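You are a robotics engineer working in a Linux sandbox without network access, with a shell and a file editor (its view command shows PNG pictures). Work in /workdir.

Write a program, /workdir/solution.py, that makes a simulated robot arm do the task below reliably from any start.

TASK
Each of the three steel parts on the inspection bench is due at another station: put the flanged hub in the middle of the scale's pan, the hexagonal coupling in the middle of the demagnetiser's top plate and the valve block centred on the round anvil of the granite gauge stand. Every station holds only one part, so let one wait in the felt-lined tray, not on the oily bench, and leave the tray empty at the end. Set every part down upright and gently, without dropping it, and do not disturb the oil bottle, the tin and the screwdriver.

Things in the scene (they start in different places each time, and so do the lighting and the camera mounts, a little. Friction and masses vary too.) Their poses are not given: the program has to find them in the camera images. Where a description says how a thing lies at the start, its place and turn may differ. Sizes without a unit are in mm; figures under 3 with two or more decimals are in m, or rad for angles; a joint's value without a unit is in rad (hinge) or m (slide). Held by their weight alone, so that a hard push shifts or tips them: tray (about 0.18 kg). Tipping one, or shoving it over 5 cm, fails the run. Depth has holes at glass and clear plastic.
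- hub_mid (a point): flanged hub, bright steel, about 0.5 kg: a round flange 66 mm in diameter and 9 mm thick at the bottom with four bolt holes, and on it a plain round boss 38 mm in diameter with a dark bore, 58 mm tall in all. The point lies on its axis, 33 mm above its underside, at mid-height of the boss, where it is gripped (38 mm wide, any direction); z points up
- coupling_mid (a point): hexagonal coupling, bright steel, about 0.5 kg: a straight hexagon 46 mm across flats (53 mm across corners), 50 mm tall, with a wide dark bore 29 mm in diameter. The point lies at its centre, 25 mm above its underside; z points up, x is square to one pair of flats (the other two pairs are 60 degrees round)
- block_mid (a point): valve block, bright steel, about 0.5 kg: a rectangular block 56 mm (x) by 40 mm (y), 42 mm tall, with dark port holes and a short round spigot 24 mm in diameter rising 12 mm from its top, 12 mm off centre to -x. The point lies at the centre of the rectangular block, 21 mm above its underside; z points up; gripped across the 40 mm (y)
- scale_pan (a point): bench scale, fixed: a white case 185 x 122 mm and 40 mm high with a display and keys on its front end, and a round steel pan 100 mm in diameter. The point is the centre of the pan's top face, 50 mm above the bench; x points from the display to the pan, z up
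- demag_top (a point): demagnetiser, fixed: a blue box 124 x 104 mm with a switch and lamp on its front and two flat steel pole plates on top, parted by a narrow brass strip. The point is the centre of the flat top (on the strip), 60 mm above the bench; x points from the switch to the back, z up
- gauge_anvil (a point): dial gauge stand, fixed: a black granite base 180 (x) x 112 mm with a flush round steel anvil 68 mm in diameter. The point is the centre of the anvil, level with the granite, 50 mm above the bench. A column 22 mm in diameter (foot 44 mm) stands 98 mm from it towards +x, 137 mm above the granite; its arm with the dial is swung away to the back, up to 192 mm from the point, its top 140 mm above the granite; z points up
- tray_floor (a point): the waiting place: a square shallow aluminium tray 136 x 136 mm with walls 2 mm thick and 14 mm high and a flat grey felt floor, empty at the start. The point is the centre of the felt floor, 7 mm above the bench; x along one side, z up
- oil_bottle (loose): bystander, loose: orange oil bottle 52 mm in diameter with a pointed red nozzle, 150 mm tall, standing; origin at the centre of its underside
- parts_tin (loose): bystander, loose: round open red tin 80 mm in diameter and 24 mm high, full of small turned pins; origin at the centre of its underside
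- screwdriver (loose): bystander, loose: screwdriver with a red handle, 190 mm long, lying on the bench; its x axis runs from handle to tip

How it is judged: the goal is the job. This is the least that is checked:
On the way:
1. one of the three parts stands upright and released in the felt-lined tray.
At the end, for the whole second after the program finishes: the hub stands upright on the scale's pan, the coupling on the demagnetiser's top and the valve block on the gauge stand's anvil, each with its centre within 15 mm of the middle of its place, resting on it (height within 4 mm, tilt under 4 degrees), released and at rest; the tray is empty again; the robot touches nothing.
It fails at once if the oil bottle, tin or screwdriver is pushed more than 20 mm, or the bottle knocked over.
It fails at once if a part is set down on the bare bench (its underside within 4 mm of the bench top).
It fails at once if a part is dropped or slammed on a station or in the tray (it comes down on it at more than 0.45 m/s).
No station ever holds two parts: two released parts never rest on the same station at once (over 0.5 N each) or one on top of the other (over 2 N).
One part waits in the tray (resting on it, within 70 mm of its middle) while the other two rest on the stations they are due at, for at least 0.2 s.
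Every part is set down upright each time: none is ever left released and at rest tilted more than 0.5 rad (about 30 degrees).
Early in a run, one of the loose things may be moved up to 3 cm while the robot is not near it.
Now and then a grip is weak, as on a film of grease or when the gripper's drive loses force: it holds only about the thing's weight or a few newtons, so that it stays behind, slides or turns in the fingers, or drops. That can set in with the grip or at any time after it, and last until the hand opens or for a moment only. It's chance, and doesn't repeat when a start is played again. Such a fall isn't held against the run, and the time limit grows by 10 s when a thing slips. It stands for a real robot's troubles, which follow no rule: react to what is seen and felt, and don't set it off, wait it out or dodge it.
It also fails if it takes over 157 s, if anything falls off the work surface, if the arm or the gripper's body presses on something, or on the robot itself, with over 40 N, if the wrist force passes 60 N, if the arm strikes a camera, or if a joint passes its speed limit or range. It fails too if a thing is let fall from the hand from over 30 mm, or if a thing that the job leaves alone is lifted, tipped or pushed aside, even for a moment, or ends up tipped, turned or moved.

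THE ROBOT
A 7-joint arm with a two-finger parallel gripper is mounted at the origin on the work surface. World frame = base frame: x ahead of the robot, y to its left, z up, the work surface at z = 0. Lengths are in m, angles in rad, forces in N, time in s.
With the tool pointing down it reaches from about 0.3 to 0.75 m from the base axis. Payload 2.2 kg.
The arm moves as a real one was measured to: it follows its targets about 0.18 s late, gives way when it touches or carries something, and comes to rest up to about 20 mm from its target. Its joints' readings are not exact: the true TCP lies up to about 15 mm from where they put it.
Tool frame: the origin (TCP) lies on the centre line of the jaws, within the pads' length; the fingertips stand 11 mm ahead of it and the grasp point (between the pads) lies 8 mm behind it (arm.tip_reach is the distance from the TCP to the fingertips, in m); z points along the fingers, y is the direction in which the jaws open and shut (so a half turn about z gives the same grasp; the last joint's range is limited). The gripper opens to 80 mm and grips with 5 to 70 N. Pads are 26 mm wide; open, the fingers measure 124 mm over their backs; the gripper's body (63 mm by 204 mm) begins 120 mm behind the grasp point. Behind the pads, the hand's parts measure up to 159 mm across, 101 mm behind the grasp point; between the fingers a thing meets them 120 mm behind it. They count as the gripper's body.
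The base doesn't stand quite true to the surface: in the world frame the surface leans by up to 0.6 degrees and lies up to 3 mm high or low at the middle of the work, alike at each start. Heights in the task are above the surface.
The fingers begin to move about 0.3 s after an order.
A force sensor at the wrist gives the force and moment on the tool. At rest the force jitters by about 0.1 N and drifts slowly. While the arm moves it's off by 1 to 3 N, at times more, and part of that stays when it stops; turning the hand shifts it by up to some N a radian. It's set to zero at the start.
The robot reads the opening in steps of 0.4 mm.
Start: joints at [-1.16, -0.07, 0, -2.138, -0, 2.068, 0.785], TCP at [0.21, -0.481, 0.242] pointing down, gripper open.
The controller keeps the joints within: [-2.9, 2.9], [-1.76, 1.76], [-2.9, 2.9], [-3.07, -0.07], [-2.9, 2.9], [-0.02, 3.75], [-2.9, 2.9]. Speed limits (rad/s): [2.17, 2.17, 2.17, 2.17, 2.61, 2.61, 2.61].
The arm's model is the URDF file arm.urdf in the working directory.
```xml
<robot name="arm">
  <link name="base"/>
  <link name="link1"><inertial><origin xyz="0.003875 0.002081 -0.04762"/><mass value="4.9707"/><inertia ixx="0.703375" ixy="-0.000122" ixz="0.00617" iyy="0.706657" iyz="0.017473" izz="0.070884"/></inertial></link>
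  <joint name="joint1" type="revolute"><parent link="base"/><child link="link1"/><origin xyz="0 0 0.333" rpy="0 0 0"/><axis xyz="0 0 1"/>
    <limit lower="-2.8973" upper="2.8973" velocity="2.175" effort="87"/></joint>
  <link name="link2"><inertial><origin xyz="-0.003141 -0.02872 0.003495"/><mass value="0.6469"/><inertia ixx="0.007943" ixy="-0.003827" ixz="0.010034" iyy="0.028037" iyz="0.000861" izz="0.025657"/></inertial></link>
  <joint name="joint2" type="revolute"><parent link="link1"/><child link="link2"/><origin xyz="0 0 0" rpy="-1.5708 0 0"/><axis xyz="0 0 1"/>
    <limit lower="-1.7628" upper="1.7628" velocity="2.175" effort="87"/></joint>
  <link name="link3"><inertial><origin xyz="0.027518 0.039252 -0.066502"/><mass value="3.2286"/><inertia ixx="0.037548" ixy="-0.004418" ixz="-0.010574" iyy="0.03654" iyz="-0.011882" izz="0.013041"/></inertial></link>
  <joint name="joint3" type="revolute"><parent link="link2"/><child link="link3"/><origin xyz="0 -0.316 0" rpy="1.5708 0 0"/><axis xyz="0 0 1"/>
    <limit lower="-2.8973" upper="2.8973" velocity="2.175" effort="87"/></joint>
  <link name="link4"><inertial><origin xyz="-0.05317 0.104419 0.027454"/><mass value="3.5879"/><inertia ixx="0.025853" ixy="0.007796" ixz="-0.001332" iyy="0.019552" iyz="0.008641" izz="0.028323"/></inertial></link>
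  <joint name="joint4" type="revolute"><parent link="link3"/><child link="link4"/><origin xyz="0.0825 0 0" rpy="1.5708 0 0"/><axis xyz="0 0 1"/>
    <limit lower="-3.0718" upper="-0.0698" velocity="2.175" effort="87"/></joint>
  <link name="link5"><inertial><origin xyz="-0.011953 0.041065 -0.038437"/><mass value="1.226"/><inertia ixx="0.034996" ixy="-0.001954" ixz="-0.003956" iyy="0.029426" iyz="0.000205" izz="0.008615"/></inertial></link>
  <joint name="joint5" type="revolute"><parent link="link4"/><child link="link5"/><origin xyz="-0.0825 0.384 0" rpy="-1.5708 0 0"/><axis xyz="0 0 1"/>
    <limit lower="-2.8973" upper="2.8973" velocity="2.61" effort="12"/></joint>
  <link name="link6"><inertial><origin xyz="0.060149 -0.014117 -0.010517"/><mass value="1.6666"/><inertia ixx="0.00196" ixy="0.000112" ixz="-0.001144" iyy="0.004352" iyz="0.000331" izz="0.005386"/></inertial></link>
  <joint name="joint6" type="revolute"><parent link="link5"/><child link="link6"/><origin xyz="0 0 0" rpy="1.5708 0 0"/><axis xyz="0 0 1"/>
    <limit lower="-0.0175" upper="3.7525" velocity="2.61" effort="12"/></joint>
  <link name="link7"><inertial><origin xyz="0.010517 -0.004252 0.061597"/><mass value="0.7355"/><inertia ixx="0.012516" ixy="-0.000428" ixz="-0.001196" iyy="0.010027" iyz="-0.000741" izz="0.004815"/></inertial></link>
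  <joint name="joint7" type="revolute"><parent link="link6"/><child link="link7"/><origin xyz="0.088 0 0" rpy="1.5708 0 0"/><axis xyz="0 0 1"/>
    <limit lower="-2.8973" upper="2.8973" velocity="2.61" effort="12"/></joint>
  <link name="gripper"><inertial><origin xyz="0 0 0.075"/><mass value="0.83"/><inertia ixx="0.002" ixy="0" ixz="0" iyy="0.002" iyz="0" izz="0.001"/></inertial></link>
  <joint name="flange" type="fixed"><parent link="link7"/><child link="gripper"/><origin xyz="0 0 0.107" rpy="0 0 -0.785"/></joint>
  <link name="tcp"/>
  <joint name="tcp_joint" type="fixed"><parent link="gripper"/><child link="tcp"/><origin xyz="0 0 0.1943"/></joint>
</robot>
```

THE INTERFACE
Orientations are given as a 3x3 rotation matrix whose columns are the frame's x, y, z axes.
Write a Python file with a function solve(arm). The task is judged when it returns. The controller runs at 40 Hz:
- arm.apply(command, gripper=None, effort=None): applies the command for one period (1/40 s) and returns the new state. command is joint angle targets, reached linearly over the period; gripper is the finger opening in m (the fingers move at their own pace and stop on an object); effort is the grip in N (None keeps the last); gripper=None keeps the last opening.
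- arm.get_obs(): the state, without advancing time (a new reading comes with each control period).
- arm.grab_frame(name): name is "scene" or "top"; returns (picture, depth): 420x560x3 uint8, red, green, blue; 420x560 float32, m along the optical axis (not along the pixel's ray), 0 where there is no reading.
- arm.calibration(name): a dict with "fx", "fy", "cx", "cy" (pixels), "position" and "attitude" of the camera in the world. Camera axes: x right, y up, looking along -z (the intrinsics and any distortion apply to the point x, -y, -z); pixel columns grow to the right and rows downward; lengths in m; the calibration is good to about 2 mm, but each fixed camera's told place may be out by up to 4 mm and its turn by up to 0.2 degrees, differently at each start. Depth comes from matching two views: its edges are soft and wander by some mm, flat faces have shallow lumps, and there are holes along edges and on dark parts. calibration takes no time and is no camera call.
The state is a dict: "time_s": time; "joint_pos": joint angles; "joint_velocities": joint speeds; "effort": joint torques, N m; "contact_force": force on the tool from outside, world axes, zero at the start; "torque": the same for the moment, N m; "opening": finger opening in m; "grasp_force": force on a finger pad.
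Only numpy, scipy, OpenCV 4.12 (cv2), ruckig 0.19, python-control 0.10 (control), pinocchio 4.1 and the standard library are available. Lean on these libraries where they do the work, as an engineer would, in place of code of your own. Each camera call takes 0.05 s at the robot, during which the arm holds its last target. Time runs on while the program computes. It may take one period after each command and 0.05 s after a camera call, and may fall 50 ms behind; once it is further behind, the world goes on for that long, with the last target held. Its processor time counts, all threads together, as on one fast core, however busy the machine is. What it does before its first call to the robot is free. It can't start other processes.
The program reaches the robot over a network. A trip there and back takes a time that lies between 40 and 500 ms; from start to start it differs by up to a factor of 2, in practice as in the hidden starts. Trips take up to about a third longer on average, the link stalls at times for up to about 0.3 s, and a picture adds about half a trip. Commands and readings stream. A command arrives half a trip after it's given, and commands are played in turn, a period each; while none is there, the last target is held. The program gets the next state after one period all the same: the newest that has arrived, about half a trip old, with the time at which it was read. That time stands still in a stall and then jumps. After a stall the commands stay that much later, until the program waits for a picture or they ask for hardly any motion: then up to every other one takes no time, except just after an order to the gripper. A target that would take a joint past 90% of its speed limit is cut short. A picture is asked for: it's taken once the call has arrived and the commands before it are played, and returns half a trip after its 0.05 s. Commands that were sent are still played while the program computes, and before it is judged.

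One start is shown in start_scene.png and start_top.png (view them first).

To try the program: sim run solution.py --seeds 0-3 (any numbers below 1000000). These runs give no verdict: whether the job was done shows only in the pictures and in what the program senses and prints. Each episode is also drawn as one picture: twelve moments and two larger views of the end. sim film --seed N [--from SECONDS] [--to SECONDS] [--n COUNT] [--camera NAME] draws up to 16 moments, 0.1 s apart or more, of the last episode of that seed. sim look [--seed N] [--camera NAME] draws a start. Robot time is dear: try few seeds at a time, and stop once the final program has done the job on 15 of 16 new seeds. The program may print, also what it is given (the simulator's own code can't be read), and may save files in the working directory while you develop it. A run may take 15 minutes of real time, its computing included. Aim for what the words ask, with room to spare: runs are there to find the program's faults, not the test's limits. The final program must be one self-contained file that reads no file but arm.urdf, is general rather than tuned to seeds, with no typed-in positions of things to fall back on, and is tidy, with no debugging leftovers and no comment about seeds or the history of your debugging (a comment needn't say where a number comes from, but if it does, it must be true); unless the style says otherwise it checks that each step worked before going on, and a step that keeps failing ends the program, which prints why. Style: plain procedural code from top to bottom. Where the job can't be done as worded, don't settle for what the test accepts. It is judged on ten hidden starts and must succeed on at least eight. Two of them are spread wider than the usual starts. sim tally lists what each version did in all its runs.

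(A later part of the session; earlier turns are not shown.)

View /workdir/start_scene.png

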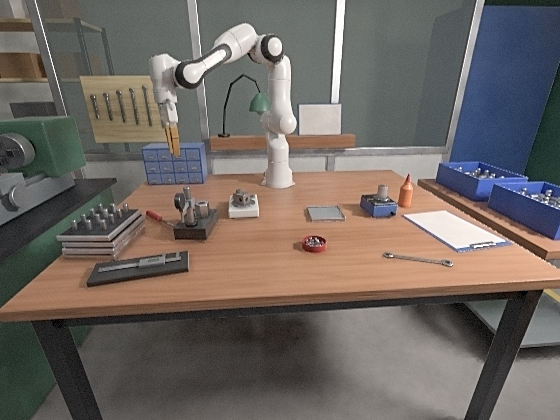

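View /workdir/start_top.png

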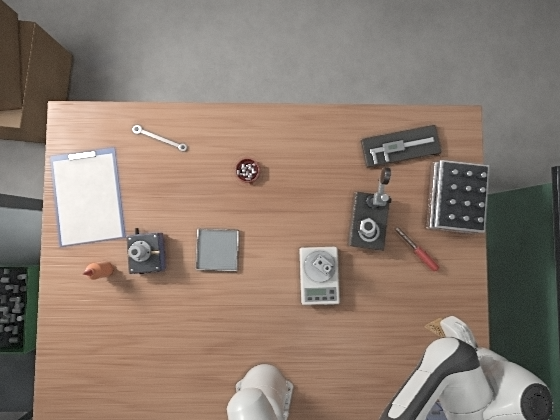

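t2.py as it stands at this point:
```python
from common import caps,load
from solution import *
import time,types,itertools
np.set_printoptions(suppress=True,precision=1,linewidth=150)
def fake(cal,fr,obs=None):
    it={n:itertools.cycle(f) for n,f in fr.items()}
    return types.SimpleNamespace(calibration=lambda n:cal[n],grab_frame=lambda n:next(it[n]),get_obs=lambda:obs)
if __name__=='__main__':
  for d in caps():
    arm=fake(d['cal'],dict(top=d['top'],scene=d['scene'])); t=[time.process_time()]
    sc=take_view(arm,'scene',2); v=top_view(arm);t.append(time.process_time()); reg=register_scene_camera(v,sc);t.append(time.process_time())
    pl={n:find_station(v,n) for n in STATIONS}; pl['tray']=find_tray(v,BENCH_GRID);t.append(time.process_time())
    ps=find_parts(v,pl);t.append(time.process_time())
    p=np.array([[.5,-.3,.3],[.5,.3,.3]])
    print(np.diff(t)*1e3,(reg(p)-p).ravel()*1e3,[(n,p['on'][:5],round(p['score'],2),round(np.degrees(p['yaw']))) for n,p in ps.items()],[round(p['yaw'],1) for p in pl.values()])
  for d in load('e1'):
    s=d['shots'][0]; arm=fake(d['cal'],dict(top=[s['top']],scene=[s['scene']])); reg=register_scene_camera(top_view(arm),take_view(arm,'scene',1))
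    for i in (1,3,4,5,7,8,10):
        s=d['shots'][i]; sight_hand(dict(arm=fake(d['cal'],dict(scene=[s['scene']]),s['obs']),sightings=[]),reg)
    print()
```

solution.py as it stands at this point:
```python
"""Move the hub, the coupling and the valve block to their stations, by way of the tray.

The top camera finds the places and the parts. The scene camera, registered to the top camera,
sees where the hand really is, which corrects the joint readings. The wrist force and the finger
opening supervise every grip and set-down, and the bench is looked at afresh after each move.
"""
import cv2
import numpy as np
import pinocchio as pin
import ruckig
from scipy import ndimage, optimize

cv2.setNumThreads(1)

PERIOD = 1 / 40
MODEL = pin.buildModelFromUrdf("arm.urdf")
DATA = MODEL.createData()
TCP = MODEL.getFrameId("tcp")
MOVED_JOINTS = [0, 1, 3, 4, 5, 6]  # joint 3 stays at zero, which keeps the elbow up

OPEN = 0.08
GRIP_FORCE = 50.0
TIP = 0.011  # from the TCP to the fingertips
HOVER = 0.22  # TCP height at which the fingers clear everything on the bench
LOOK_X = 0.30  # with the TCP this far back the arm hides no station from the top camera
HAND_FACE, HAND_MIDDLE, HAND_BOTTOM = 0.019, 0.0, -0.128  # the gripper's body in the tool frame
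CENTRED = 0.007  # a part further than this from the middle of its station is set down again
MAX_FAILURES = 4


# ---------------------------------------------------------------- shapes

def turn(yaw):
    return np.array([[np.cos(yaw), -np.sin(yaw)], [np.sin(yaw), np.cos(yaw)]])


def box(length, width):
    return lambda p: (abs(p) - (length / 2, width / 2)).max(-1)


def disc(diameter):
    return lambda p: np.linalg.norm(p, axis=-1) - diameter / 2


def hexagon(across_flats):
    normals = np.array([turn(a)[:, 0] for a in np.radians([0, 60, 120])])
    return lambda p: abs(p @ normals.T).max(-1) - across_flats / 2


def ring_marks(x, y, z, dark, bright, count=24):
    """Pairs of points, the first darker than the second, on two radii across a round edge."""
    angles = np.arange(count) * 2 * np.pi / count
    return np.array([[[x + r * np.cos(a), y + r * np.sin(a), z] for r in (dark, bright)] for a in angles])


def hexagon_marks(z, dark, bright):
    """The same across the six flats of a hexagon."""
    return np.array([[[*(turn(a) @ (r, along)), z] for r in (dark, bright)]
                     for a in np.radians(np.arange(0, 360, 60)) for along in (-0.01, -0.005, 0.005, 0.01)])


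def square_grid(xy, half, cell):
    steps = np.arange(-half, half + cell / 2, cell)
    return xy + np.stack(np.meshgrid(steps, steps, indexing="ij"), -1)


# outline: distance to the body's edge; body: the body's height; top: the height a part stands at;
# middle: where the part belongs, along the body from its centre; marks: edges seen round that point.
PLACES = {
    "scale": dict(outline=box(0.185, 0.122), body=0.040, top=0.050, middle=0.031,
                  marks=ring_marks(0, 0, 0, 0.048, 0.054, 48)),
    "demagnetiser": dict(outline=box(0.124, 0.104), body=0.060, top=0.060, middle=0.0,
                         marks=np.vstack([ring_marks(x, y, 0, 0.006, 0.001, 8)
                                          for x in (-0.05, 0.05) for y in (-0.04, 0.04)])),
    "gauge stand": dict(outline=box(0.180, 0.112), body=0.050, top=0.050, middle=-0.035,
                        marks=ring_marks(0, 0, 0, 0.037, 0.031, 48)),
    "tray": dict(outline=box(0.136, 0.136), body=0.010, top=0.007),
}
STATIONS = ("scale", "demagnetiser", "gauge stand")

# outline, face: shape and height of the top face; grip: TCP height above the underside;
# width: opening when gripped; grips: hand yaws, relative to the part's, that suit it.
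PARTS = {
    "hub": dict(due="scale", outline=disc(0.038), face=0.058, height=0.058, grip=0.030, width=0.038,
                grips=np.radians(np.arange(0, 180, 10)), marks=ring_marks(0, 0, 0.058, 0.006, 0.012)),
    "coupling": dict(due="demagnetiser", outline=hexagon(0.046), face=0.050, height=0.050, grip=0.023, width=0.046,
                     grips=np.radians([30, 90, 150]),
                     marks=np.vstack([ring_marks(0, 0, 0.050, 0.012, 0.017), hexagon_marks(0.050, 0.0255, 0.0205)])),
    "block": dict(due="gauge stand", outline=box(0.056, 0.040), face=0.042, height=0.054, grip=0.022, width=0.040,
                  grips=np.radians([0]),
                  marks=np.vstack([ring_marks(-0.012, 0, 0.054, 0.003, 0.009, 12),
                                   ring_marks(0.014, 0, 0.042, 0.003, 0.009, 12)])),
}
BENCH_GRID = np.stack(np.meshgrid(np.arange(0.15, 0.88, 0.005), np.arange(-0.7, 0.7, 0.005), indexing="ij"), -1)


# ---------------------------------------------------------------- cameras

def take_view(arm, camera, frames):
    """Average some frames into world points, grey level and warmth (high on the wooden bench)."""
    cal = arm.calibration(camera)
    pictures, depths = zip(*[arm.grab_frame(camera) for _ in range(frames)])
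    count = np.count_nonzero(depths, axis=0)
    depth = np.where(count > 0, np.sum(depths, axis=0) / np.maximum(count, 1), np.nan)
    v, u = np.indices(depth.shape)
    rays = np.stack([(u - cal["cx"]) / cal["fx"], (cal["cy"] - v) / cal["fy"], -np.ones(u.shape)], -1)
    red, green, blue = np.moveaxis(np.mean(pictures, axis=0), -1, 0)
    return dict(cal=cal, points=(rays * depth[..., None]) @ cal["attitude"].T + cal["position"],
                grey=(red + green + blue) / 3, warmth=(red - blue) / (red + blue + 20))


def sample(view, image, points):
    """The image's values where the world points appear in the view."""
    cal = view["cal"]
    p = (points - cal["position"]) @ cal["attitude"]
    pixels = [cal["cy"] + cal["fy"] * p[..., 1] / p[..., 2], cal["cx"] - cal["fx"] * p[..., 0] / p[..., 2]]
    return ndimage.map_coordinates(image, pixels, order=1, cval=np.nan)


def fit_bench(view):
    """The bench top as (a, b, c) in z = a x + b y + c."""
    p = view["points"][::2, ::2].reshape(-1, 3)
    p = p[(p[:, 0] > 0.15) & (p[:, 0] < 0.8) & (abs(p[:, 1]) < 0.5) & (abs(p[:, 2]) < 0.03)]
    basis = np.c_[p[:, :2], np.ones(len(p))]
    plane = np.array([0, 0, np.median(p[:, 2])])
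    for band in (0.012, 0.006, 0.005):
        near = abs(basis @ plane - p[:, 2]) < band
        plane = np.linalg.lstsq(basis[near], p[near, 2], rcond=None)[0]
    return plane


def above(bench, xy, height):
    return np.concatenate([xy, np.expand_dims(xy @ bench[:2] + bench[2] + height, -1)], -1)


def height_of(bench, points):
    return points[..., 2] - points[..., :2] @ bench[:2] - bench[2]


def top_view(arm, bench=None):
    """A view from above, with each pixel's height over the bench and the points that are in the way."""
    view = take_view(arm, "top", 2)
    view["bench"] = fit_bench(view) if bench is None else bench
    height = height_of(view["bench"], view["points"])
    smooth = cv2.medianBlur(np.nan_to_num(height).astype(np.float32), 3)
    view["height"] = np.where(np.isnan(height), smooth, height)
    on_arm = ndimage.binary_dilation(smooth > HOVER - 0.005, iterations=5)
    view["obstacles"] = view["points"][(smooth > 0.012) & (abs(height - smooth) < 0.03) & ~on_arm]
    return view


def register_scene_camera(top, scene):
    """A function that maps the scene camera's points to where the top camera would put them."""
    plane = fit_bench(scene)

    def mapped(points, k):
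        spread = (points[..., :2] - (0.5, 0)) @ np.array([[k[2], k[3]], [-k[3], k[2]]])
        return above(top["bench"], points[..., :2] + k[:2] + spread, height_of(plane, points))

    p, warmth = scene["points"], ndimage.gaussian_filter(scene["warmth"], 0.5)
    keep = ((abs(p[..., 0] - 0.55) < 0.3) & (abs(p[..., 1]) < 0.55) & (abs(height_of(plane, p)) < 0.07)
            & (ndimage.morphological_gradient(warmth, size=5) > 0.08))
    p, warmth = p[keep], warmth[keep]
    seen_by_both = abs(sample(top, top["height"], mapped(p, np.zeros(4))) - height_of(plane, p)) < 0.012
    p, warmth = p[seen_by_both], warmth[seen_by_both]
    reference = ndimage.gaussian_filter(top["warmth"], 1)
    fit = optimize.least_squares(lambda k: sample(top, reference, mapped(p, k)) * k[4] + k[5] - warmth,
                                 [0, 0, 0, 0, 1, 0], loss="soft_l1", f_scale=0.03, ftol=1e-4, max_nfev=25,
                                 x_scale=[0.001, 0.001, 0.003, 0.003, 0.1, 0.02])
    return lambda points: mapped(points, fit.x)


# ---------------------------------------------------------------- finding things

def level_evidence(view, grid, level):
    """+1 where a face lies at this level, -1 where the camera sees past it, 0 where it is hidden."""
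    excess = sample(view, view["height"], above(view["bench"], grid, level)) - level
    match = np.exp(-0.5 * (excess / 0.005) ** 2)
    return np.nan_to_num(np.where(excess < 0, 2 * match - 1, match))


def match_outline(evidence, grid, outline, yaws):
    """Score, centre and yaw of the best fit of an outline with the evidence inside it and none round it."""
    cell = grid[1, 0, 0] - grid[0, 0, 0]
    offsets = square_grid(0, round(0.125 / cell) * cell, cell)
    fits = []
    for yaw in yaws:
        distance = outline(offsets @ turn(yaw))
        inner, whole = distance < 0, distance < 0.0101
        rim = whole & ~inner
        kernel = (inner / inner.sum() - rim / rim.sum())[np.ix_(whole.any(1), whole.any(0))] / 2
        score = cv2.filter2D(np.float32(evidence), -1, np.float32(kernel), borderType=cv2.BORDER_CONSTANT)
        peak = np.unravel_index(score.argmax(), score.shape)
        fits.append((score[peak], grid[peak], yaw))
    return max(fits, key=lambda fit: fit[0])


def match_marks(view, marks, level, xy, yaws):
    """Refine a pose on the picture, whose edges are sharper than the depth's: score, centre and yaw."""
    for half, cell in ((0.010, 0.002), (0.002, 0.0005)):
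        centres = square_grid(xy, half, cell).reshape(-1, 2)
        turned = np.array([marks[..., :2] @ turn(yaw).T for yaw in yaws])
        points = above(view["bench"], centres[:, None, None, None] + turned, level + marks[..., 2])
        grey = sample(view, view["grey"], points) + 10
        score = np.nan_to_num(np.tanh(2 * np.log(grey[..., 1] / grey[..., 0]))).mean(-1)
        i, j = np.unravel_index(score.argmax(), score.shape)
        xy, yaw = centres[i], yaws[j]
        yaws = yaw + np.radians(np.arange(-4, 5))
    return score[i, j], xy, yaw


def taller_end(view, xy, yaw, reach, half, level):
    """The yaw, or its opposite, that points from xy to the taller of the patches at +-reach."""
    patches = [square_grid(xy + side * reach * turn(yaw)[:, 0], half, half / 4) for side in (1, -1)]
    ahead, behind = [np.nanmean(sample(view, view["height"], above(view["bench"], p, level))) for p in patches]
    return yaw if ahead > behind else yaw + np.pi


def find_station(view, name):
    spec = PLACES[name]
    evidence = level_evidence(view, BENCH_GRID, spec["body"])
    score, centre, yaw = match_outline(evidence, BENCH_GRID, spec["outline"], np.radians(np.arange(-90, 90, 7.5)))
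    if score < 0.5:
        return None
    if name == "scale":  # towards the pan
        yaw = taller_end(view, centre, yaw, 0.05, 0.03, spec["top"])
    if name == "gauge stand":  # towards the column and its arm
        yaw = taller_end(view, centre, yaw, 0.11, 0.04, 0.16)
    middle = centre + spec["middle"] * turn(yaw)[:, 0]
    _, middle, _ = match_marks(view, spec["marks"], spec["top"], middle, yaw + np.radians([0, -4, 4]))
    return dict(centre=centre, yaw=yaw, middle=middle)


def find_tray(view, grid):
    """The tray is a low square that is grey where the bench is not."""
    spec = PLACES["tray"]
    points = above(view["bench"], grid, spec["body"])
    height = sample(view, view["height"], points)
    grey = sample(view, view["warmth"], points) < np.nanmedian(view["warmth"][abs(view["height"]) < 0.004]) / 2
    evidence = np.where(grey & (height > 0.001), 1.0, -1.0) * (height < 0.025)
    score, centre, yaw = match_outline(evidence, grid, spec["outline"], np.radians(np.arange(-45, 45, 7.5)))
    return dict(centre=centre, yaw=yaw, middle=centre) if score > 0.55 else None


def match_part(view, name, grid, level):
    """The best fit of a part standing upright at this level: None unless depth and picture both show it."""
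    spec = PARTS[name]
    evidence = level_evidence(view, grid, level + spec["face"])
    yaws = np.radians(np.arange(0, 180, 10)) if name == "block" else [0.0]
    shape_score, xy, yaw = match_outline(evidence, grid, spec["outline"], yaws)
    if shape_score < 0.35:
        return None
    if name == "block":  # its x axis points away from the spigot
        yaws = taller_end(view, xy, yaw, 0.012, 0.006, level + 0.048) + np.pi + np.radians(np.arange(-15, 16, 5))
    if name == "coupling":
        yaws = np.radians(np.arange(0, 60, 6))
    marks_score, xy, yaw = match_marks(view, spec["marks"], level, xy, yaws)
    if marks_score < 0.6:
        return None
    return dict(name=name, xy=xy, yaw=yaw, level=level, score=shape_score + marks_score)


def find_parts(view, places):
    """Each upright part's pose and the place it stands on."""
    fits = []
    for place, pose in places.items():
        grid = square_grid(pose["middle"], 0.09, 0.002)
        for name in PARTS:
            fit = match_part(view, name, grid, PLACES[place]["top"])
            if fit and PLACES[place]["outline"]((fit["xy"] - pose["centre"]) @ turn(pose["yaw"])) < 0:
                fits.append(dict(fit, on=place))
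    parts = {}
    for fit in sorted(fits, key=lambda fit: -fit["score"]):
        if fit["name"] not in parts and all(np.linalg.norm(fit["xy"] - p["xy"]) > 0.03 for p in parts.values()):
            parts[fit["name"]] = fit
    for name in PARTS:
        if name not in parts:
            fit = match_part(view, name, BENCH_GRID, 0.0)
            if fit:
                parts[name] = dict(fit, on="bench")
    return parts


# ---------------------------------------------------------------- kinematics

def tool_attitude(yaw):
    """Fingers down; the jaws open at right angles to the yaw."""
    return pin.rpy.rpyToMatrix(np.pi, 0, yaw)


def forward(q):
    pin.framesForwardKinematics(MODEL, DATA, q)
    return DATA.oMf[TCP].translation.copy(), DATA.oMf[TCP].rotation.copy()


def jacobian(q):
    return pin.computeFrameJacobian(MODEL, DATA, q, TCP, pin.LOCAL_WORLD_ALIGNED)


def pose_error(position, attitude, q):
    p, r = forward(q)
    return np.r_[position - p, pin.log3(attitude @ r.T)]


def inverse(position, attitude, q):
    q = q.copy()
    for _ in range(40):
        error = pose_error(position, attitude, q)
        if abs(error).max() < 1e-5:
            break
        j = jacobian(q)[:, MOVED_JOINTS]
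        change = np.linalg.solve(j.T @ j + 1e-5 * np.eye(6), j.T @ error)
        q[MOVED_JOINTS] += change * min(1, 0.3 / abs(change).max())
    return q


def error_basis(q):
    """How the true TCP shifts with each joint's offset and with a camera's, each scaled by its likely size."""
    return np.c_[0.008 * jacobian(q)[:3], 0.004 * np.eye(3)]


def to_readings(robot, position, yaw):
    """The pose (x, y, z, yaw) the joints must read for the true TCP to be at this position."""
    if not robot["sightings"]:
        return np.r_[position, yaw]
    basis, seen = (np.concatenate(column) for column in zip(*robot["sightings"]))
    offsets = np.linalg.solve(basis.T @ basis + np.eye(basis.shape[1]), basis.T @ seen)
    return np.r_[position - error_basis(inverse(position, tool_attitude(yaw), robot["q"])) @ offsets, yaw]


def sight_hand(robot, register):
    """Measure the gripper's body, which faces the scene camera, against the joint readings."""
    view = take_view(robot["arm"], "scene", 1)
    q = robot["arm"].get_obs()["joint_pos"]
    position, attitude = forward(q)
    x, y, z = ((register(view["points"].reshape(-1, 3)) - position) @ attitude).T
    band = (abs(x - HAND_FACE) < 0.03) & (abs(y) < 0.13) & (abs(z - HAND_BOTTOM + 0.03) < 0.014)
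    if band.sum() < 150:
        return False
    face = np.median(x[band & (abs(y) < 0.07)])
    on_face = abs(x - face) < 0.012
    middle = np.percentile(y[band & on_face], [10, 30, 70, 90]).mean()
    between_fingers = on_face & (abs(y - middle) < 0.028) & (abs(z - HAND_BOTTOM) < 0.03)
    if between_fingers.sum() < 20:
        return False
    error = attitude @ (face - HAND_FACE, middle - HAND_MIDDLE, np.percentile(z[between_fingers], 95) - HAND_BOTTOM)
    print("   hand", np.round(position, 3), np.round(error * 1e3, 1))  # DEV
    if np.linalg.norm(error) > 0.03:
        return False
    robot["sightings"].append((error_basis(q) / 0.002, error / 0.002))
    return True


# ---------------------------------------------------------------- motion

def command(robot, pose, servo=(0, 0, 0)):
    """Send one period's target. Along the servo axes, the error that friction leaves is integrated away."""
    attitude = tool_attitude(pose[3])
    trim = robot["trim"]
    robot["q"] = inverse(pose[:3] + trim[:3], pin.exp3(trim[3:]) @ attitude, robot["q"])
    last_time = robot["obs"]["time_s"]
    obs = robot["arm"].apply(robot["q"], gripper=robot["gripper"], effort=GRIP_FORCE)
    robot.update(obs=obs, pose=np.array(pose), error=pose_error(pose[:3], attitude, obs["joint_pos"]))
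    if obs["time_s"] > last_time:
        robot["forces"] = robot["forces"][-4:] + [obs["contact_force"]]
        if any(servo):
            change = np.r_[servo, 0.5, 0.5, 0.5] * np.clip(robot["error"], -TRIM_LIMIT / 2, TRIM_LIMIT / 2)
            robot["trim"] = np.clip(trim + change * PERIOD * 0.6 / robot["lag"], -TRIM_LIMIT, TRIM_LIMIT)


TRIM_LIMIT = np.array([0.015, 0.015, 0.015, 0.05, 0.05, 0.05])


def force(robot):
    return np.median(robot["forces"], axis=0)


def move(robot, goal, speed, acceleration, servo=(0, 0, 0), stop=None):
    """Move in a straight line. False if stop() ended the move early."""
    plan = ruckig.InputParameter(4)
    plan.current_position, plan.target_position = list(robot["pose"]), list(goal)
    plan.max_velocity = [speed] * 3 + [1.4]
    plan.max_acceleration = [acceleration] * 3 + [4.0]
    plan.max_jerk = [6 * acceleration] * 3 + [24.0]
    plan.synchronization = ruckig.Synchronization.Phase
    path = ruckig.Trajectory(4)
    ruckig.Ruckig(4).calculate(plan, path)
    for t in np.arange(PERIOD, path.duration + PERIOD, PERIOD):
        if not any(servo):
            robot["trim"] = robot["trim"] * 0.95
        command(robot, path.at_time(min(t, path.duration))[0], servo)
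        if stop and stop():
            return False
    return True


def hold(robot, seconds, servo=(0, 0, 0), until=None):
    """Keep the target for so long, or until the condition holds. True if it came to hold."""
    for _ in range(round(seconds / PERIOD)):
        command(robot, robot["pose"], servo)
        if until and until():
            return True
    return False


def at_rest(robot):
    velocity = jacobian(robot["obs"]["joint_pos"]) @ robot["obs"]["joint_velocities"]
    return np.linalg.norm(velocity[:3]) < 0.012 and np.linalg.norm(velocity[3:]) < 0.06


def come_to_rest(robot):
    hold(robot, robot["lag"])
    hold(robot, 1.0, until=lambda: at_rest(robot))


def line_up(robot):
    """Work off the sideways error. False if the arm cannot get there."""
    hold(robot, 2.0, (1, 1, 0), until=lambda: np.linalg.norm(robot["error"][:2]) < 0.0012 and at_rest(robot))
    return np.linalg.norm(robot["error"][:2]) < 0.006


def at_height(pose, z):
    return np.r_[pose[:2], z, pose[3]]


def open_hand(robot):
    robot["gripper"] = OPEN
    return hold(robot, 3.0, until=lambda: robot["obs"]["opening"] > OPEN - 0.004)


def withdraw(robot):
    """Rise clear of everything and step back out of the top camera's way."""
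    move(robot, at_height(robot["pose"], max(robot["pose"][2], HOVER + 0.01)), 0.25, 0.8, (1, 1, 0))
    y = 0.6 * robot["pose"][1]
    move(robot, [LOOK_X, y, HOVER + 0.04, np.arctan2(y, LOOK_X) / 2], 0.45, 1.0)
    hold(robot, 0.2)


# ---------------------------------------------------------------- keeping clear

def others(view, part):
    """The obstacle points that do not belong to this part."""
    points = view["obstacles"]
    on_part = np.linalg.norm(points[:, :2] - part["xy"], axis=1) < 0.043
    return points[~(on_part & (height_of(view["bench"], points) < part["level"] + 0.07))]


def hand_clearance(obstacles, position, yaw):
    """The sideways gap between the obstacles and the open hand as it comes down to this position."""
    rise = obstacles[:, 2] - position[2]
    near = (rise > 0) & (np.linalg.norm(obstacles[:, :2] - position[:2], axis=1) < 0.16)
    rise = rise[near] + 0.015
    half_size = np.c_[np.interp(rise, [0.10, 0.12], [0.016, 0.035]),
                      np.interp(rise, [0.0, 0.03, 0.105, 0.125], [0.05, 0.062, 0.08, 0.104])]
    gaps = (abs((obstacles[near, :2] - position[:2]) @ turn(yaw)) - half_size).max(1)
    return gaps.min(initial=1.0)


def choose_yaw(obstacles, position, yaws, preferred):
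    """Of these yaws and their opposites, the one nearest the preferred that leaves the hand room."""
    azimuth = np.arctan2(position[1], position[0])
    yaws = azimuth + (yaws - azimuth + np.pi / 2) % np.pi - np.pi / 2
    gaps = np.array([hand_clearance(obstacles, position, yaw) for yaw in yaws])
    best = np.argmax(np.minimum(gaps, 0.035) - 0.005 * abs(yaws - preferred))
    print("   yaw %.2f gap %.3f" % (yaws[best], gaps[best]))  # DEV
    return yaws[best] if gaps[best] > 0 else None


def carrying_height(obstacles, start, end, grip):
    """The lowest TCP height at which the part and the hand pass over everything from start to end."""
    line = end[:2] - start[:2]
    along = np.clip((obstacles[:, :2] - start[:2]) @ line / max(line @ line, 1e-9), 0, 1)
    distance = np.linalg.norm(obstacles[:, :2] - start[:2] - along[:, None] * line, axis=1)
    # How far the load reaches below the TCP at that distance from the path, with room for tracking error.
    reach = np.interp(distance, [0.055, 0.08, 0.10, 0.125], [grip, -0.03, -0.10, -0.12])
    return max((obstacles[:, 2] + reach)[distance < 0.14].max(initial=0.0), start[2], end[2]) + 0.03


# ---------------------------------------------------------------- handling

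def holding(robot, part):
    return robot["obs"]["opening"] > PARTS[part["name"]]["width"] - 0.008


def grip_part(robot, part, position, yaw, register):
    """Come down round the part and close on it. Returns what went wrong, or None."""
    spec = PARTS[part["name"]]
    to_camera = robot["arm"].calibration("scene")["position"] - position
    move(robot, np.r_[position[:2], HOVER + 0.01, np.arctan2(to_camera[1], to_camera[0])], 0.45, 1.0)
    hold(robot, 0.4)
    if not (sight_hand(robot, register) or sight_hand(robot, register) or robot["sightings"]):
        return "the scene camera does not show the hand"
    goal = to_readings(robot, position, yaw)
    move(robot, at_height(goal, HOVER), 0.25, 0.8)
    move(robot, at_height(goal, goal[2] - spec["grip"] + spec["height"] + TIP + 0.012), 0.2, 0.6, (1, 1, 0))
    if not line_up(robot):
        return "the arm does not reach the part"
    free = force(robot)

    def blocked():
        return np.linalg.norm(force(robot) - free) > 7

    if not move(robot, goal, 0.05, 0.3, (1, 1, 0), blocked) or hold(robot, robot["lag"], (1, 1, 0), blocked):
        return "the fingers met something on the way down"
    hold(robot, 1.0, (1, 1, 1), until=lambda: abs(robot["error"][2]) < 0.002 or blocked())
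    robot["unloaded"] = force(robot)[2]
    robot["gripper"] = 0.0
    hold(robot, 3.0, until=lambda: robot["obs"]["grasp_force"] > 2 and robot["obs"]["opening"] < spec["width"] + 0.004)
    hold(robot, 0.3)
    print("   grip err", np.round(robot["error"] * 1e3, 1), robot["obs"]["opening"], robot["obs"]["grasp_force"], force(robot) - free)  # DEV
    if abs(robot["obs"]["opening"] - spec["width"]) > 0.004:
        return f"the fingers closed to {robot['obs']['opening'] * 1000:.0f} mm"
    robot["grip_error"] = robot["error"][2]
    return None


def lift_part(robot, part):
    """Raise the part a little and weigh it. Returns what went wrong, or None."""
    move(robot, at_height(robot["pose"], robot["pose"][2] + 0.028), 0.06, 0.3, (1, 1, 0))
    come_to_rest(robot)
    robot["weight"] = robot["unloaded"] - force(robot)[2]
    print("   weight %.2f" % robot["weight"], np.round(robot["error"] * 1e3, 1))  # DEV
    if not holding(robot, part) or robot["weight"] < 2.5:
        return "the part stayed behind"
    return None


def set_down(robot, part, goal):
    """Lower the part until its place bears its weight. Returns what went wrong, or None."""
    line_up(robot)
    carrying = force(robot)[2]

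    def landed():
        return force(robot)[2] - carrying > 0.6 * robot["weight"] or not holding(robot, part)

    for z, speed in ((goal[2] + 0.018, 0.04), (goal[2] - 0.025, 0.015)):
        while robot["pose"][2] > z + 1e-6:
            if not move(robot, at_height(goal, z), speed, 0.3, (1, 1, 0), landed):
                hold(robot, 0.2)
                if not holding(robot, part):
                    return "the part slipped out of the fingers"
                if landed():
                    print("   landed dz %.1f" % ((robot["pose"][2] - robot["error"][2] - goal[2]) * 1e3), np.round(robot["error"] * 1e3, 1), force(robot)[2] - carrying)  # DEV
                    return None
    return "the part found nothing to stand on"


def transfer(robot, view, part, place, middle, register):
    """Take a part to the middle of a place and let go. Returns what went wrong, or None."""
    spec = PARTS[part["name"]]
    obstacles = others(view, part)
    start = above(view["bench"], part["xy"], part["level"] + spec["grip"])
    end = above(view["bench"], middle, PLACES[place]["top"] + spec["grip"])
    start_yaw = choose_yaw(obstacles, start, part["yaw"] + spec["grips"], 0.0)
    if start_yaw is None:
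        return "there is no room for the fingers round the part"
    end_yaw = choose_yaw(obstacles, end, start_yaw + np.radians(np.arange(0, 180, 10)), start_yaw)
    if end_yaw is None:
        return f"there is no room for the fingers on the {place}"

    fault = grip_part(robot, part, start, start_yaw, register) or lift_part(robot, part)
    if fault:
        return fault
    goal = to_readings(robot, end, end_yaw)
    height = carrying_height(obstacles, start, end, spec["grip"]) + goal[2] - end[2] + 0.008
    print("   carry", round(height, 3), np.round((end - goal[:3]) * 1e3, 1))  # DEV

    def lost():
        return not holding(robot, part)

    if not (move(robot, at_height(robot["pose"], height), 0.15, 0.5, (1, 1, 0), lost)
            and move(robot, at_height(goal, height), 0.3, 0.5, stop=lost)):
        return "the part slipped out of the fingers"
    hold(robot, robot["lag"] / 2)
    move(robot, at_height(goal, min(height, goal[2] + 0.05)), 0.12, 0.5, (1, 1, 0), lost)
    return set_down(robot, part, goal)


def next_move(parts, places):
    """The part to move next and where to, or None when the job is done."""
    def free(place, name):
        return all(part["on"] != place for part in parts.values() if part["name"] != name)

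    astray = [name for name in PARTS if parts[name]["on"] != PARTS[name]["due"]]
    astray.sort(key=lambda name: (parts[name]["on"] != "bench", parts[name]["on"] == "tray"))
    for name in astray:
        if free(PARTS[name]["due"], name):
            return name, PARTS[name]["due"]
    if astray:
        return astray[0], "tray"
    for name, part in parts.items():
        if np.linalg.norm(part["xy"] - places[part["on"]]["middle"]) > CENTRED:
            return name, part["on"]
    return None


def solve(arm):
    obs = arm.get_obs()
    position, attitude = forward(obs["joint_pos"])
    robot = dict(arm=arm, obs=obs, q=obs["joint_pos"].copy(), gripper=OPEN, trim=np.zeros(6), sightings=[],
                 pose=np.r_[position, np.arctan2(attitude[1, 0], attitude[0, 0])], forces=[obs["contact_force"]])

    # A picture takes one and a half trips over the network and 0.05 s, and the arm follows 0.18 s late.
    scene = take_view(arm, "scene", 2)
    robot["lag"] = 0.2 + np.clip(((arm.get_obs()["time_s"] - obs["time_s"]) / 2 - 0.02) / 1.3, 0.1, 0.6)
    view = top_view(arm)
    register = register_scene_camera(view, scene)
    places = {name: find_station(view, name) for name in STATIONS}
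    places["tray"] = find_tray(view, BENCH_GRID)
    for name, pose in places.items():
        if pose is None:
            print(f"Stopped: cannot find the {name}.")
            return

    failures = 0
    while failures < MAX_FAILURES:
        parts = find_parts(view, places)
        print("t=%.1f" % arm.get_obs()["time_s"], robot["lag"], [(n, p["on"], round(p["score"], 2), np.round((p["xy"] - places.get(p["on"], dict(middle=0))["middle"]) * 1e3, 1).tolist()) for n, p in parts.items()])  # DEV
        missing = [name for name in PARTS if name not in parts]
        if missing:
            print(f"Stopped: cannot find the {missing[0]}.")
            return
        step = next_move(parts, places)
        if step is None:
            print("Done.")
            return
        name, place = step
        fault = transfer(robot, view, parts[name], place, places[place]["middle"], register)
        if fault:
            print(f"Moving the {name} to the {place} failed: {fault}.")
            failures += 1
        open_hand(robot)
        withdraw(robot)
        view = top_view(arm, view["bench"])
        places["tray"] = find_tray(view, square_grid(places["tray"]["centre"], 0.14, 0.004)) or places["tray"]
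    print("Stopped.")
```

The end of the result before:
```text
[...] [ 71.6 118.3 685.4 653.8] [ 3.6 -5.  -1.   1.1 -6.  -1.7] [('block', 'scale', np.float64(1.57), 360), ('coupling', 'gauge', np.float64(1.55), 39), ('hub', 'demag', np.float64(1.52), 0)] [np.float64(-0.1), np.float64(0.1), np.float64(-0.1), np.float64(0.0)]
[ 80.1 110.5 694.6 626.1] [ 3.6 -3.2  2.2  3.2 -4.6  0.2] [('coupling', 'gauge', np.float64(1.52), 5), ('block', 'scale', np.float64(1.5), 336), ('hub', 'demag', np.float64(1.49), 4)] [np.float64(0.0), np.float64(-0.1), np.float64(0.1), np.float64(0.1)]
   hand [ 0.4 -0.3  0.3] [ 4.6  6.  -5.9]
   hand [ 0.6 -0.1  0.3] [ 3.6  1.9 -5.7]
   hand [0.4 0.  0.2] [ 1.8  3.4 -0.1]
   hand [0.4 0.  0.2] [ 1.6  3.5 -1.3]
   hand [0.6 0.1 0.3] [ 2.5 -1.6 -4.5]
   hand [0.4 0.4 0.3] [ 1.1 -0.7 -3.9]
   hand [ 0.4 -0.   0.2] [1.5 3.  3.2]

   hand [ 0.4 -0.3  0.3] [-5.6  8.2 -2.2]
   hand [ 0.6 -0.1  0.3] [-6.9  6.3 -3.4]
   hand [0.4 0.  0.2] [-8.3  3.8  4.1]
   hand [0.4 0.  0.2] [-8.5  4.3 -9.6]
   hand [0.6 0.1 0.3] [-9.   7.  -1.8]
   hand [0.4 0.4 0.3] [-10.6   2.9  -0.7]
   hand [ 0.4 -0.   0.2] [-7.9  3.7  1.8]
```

```bash
cd /workdir; python - <<'E'
s=open('solution.py').read()
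s=s.replace('''    between_fingers = on_face & (abs(y - middle) < 0.028) & (abs(z - HAND_BOTTOM) < 0.03)
''','''    between_fingers = on_face & (abs(y - middle) < 0.032) & (abs(z - HAND_BOTTOM) < 0.035)
''').replace('''    error = attitude @ (face - HAND_FACE, middle - HAND_MIDDLE, np.percentile(z[between_fingers], 95) - HAND_BOTTOM)
''','''    # The points spread evenly from the window's top down to the body's edge.
    bottom = np.percentile(z[between_fingers] - HAND_BOTTOM + 0.035, [50, 60, 70, 80]).mean() / 0.65 - 0.035
    error = attitude @ (face - HAND_FACE, middle - HAND_MIDDLE, bottom)
''')
open('solution.py','w').write(s)
E
OPENBLAS_NUM_THREADS=1 python t2.py | tail -16; cat solution.py wrap.py > dev.py; time sim run dev.py --seeds 0-1
```

```text
   hand [ 0.4 -0.3  0.3] [ 4.6  6.  -6. ]
   hand [ 0.6 -0.1  0.3] [ 3.6  1.9 -6.1]
   hand [0.4 0.  0.2] [ 1.8  3.4 -0.1]
   hand [0.4 0.  0.2] [ 1.6  3.5 -4.9]
   hand [0.6 0.1 0.3] [ 2.5 -1.6 -5. ]
   hand [0.4 0.4 0.3] [ 1.1 -0.7 -4.7]
   hand [ 0.4 -0.   0.2] [1.5 3.  0.9]

   hand [ 0.4 -0.3  0.3] [-5.6  8.2 -3.6]
   hand [ 0.6 -0.1  0.3] [-6.9  6.3 -4. ]
   hand [0.4 0.  0.2] [-8.3  3.8  2.6]
   hand [0.4 0.  0.2] [-8.4  4.3 -4.9]
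   hand [0.6 0.1 0.3] [-9.   7.  -2.3]
   hand [0.4 0.4 0.3] [-10.6   2.9  -0.7]
   hand [ 0.4 -0.   0.2] [-7.9  3.7  1.2]

seed 0: ran (80.28 s, 0.94 s of it while the program computed)
  peaks (forces smoothed over 0.04 s; joint_speed as a share of its limit): {'wrist_N': 6.02, 'joint_speed': 0.72}
  printed:
    data/run_1799217409513878.pkl
    t=1.1 0.33526923076923076 [('block', 'scale', np.float64(1.55), [-1.5, 2.0]), ('coupling', 'gauge stand', np.float64(1.54), [3.0, 22.0]), ('hub', 'demagnetiser', np.float64(1.47), [-10.0, 1.0])]
       yaw 0.07 gap 1.000
       yaw 0.07 gap 0.124
       hand [ 0.59  -0.247  0.224] [ 3.9  1.  -3.3]
       grip err [0.4 1.2 2.4 1.9 0.3 1.1] 0.035405 49.755217887068284 [ 0.2128907  -0.00022213  0.07659576]
       weight 4.89 [-0.7  1.7 14.   5.   7.6  1.2]
       carry 0.162 [ 1.7  0.9 -2.5]
       landed dz -4.4 [-2.1 -0.8  2.1 -0.8  1.2  0.3] 3.672255581961782
    t=22.1 0.33526923076923076 [('coupling', 'gauge stand', np.float64(1.59), [3.0, 22.0]), ('block', 'scale', np.float64(1.57), [-1.5, 2.0]), ('hub', 'tray', np.float64(1.4), [-4.5, 18.5])]
       yaw -0.26 gap 0.056
       yaw -0.26 gap 1.000
       hand [0.632 0.215 0.223] [ 4.2  9.5 -6.4]
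       grip err [-0.1  0.5  3.4  1.5  0.3 -0.2] 0.0438 49.991032118697944 [-0.15431831 -0.07576521  1.02569742]
       weight 3.61 [-2.2 -0.2 17.6 -1.9 10.7 -0.2]
       carry 0.172 [ 4.5  3.6 -4.6]
       landed dz -2.7 [ 1.2  0.1  4.8  3.9 -0.2 -1.3] 2.987383598335496
    t=41.5 0.33526923076923076 [('block', 'scale', np.float64(1.57), [-1.5, 2.0]), ('coupling', 'demagnetiser', np.float64(1.56), [1.0, 4.5]), ('hub', 'tray', np.float64(1.39), [-4.5, 18.5])]
       yaw 0.70 gap 1.000
       yaw 0.35 gap 0.040
       hand [ 0.458 -0.098  0.223] [ 3.1 -1.  -1.9]
       grip err [-0.4  0.8  0.9  0.4  1.5  0.8] 0.03796 49.89869311451912 [-0.59798434  0.82669299  3.00514177]
       weight 4.00 [ 0.8  0.5 16.9  0.5  2.2  0.7]
       carry 0.168 [ 2.2  5.3 -4.4]
       landed dz 0.4 [-1.  -0.1  5.1 -0.3  4.3 -0.2] 4.364488280010476
    t=60.2 0.33526923076923076 [('coupling', 'demagnetiser', np.float64(1.61), [1.0, 4.5]), ('block', 'gauge stand', np.float64(1.5), [-2.0, 1.5]), ('hub', 'tray', np.float64(1.4), [-4.5, 18.5])]
       yaw 0.00 gap 0.124
       yaw 0.00 gap 1.000
       hand [0.428 0.179 0.221] [ 1.7  6.7 -0.5]
       grip err [-0.1  0.2  1.3  0.4 -0.5  0.1] 0.035405 49.99801813624799 [-0.55286744  0.46902834  1.42216929]
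       weight 5.00 [-0.9 -0.1 16.4 -1.2  3.1  0.1]
       carry 0.124 [ 4.   2.5 -2.8]
       landed dz -0.2 [-2.4  0.8  0.5 -1.1 -5.7  0.4] 5.654640860791716
    t=78.9 0.33526923076923076 [('coupling', 'demagnetiser', np.float64(1.61), [1.0, 4.5]), ('block', 'gauge stand', np.float64(1.54), [-2.0, 1.5]), ('hub', 'scale', np.float64(1.5), [3.0, 3.0])]
    Done.
seed 1: ran (117.22 s, 1.39 s of it while the program computed)
  peaks (forces smoothed over 0.04 s; joint_speed as a share of its limit): {'wrist_N': 7.07, 'joint_speed': 0.69}
  printed:
    data/run_1799217409407205.pkl
    t=1.5 0.39934615384615385 [('block', 'scale', np.float64(1.63), [2.0, -5.0]), ('coupling', 'gauge stand', np.float64(1.4), [-8.5, 5.5]), ('hub', 'demagnetiser', np.float64(1.35), [-8.0, -1.0])]
       yaw 0.02 gap 1.000
       yaw 0.02 gap 0.057
       hand [0.584 0.137 0.223] [-8.3 12.1  0.3]
       grip err [-1.2  0.1 -0.5 -1.3  9.7 -0.2] 0.035405 49.917429545894265 [-0.40099024  0.04404294  0.72740658]
       weight 4.52 [-4.3 -0.5 15.6  0.   3.3 -0.1]
       carry 0.132 [-11.6   7.8   0.2]
       landed dz -0.7 [-0.3 -0.1  3.6 -1.   1.6 -0.5] 3.809405019622055
    t=22.8 0.39934615384615385 [('block', 'scale', np.float64(1.6), [2.0, -5.0]), ('hub', 'tray', np.float64(1.48), [-22.0, 6.0]), ('coupling', 'gauge stand', np.float64(1.41), [-8.5, 5.5])]
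       yaw 0.10 gap 0.057
       yaw 0.10 gap 1.000
       hand [ 0.578 -0.103  0.222] [-7.7  7.2  1.1]
       grip err [-0.6  0.9 -0.2  3.4  8.9 -0.4] 0.044164999999999996 49.87651754261085 [-0.73589593 -0.01173792  0.42393663]
       weight 3.86 [-4.7  1.6 14.8  2.6  4.8 -0.3]
       carry 0.144 [-8.5  9.2  0.7]
       landed dz -0.2 [-2.8 -0.4  3.5  0.3  2.1 -0.3] 4.7735602212487525
    t=43.5 0.39934615384615385 [('block', 'scale', np.float64(1.62), [2.0, -5.0]), ('coupling', 'demagnetiser', np.float64(1.55), [3.0, 2.5]), ('hub', 'tray', np.float64(1.52), [-22.0, 6.0])]
       yaw -0.09 gap 1.000
       yaw -0.09 gap 0.049
       hand [ 0.383 -0.254  0.223] [-6.9  6.6 -3.4]
       grip err [ 2.7 -0.6  1.5  2.6  3.2  2. ] 0.03942 13.837765753269196 [-0.3945659   0.23937367  1.21076548]
       weight 1.19 [-3.2  3.4 10.9  5.7  8.   1.9]
    Moving the block to the gauge stand failed: the part stayed behind.
    t=57.0 0.39934615384615385 [('block', 'scale', np.float64(1.62), [4.5, -2.0]), ('coupling', 'demagnetiser', np.float64(1.52), [3.0, 2.5]), ('hub', 'tray', np.float64(1.49), [-22.0, 6.0])]
       yaw -0.07 gap 1.000
       yaw -0.07 gap 0.050
       hand [ 0.387 -0.251  0.222] [-6.3  7.5 -1.3]
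       grip err [ 2.7 -0.6  1.5  2.6  3.4  2. ] 0.03796 49.97542552649975 [-0.02567266  0.71520504  0.31850171]
       weight 5.63 [-1.8  2.4 19.3  0.5  0.4  2. ]
       carry 0.166 [-6.7  9.1 -0.5]
       landed dz 0.2 [-2.5  0.7  7.2  1.7  2.4 -0.6] 3.818525997182337
    t=76.6 0.39934615384615385 [('hub', 'tray', np.float64(1.56), [-21.5, 5.5]), ('block', 'gauge stand', np.float64(1.54), [4.0, 3.5]), ('coupling', 'demagnetiser', np.float64(1.5), [3.0, 2.5])]
       yaw 0.00 gap 0.057
       yaw 0.00 gap 1.000
       hand [0.412 0.402 0.222] [-9.8  8.6 -2.7]
       grip err [-1.5 -1.  -0.1 -7.5  9.1 -0.3] 0.033944999999999996 50.00123511068523 [-1.00701833 -0.69294444  1.24292538]
    Moving the hub to the scale failed: the fingers closed to 34 mm.
    t=90.9 0.39934615384615385 [('hub', 'tray', np.float64(1.5), [-22.0, 4.0]), ('coupling', 'demagnetiser', np.float64(1.49), [3.0, 2.5]), ('block', 'gauge stand', np.float64(1.47), [4.0, 3.5])]
       yaw 0.07 gap 0.062
       yaw 0.07 gap 1.000
       hand [0.413 0.4   0.221] [-8.9 11.3 -4.9]
       grip err [-0.1  0.4  2.5 -0.   1.6 -0.4] 0.033944999999999996 50.00100171659142 [-1.08429752 -0.88912728  0.28432539]
    Moving the hub to the scale failed: the fingers closed to 34 mm.
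    t=103.4 0.39934615384615385 [('block', 'gauge stand', np.float64(1.55), [4.0, 3.5]), ('coupling', 'demagnetiser', np.float64(1.52), [3.0, 2.5]), ('hub', 'tray', np.float64(1.49), [-21.5, 0.0])]
       yaw 0.00 gap 0.063
       yaw 0.00 gap 1.000
       hand [0.414 0.396 0.221] [-9.1 11.5 -4.5]
       grip err [-0.3  0.3  2.5 -0.1  1.8 -0.4] 0.033944999999999996 49.99915188644081 [-0.61877466 -0.78718955  0.94444357]
    Moving the hub to the scale failed: the fingers closed to 34 mm.
    Stopped.
seed 0 drawn, picture: /workdir/pics/film_12_0.png
seed 1 drawn, picture: /workdir/pics/film_12_1.png
2 run

real	4m14.379s
user	0m0.046s
sys	0m0.019s
```

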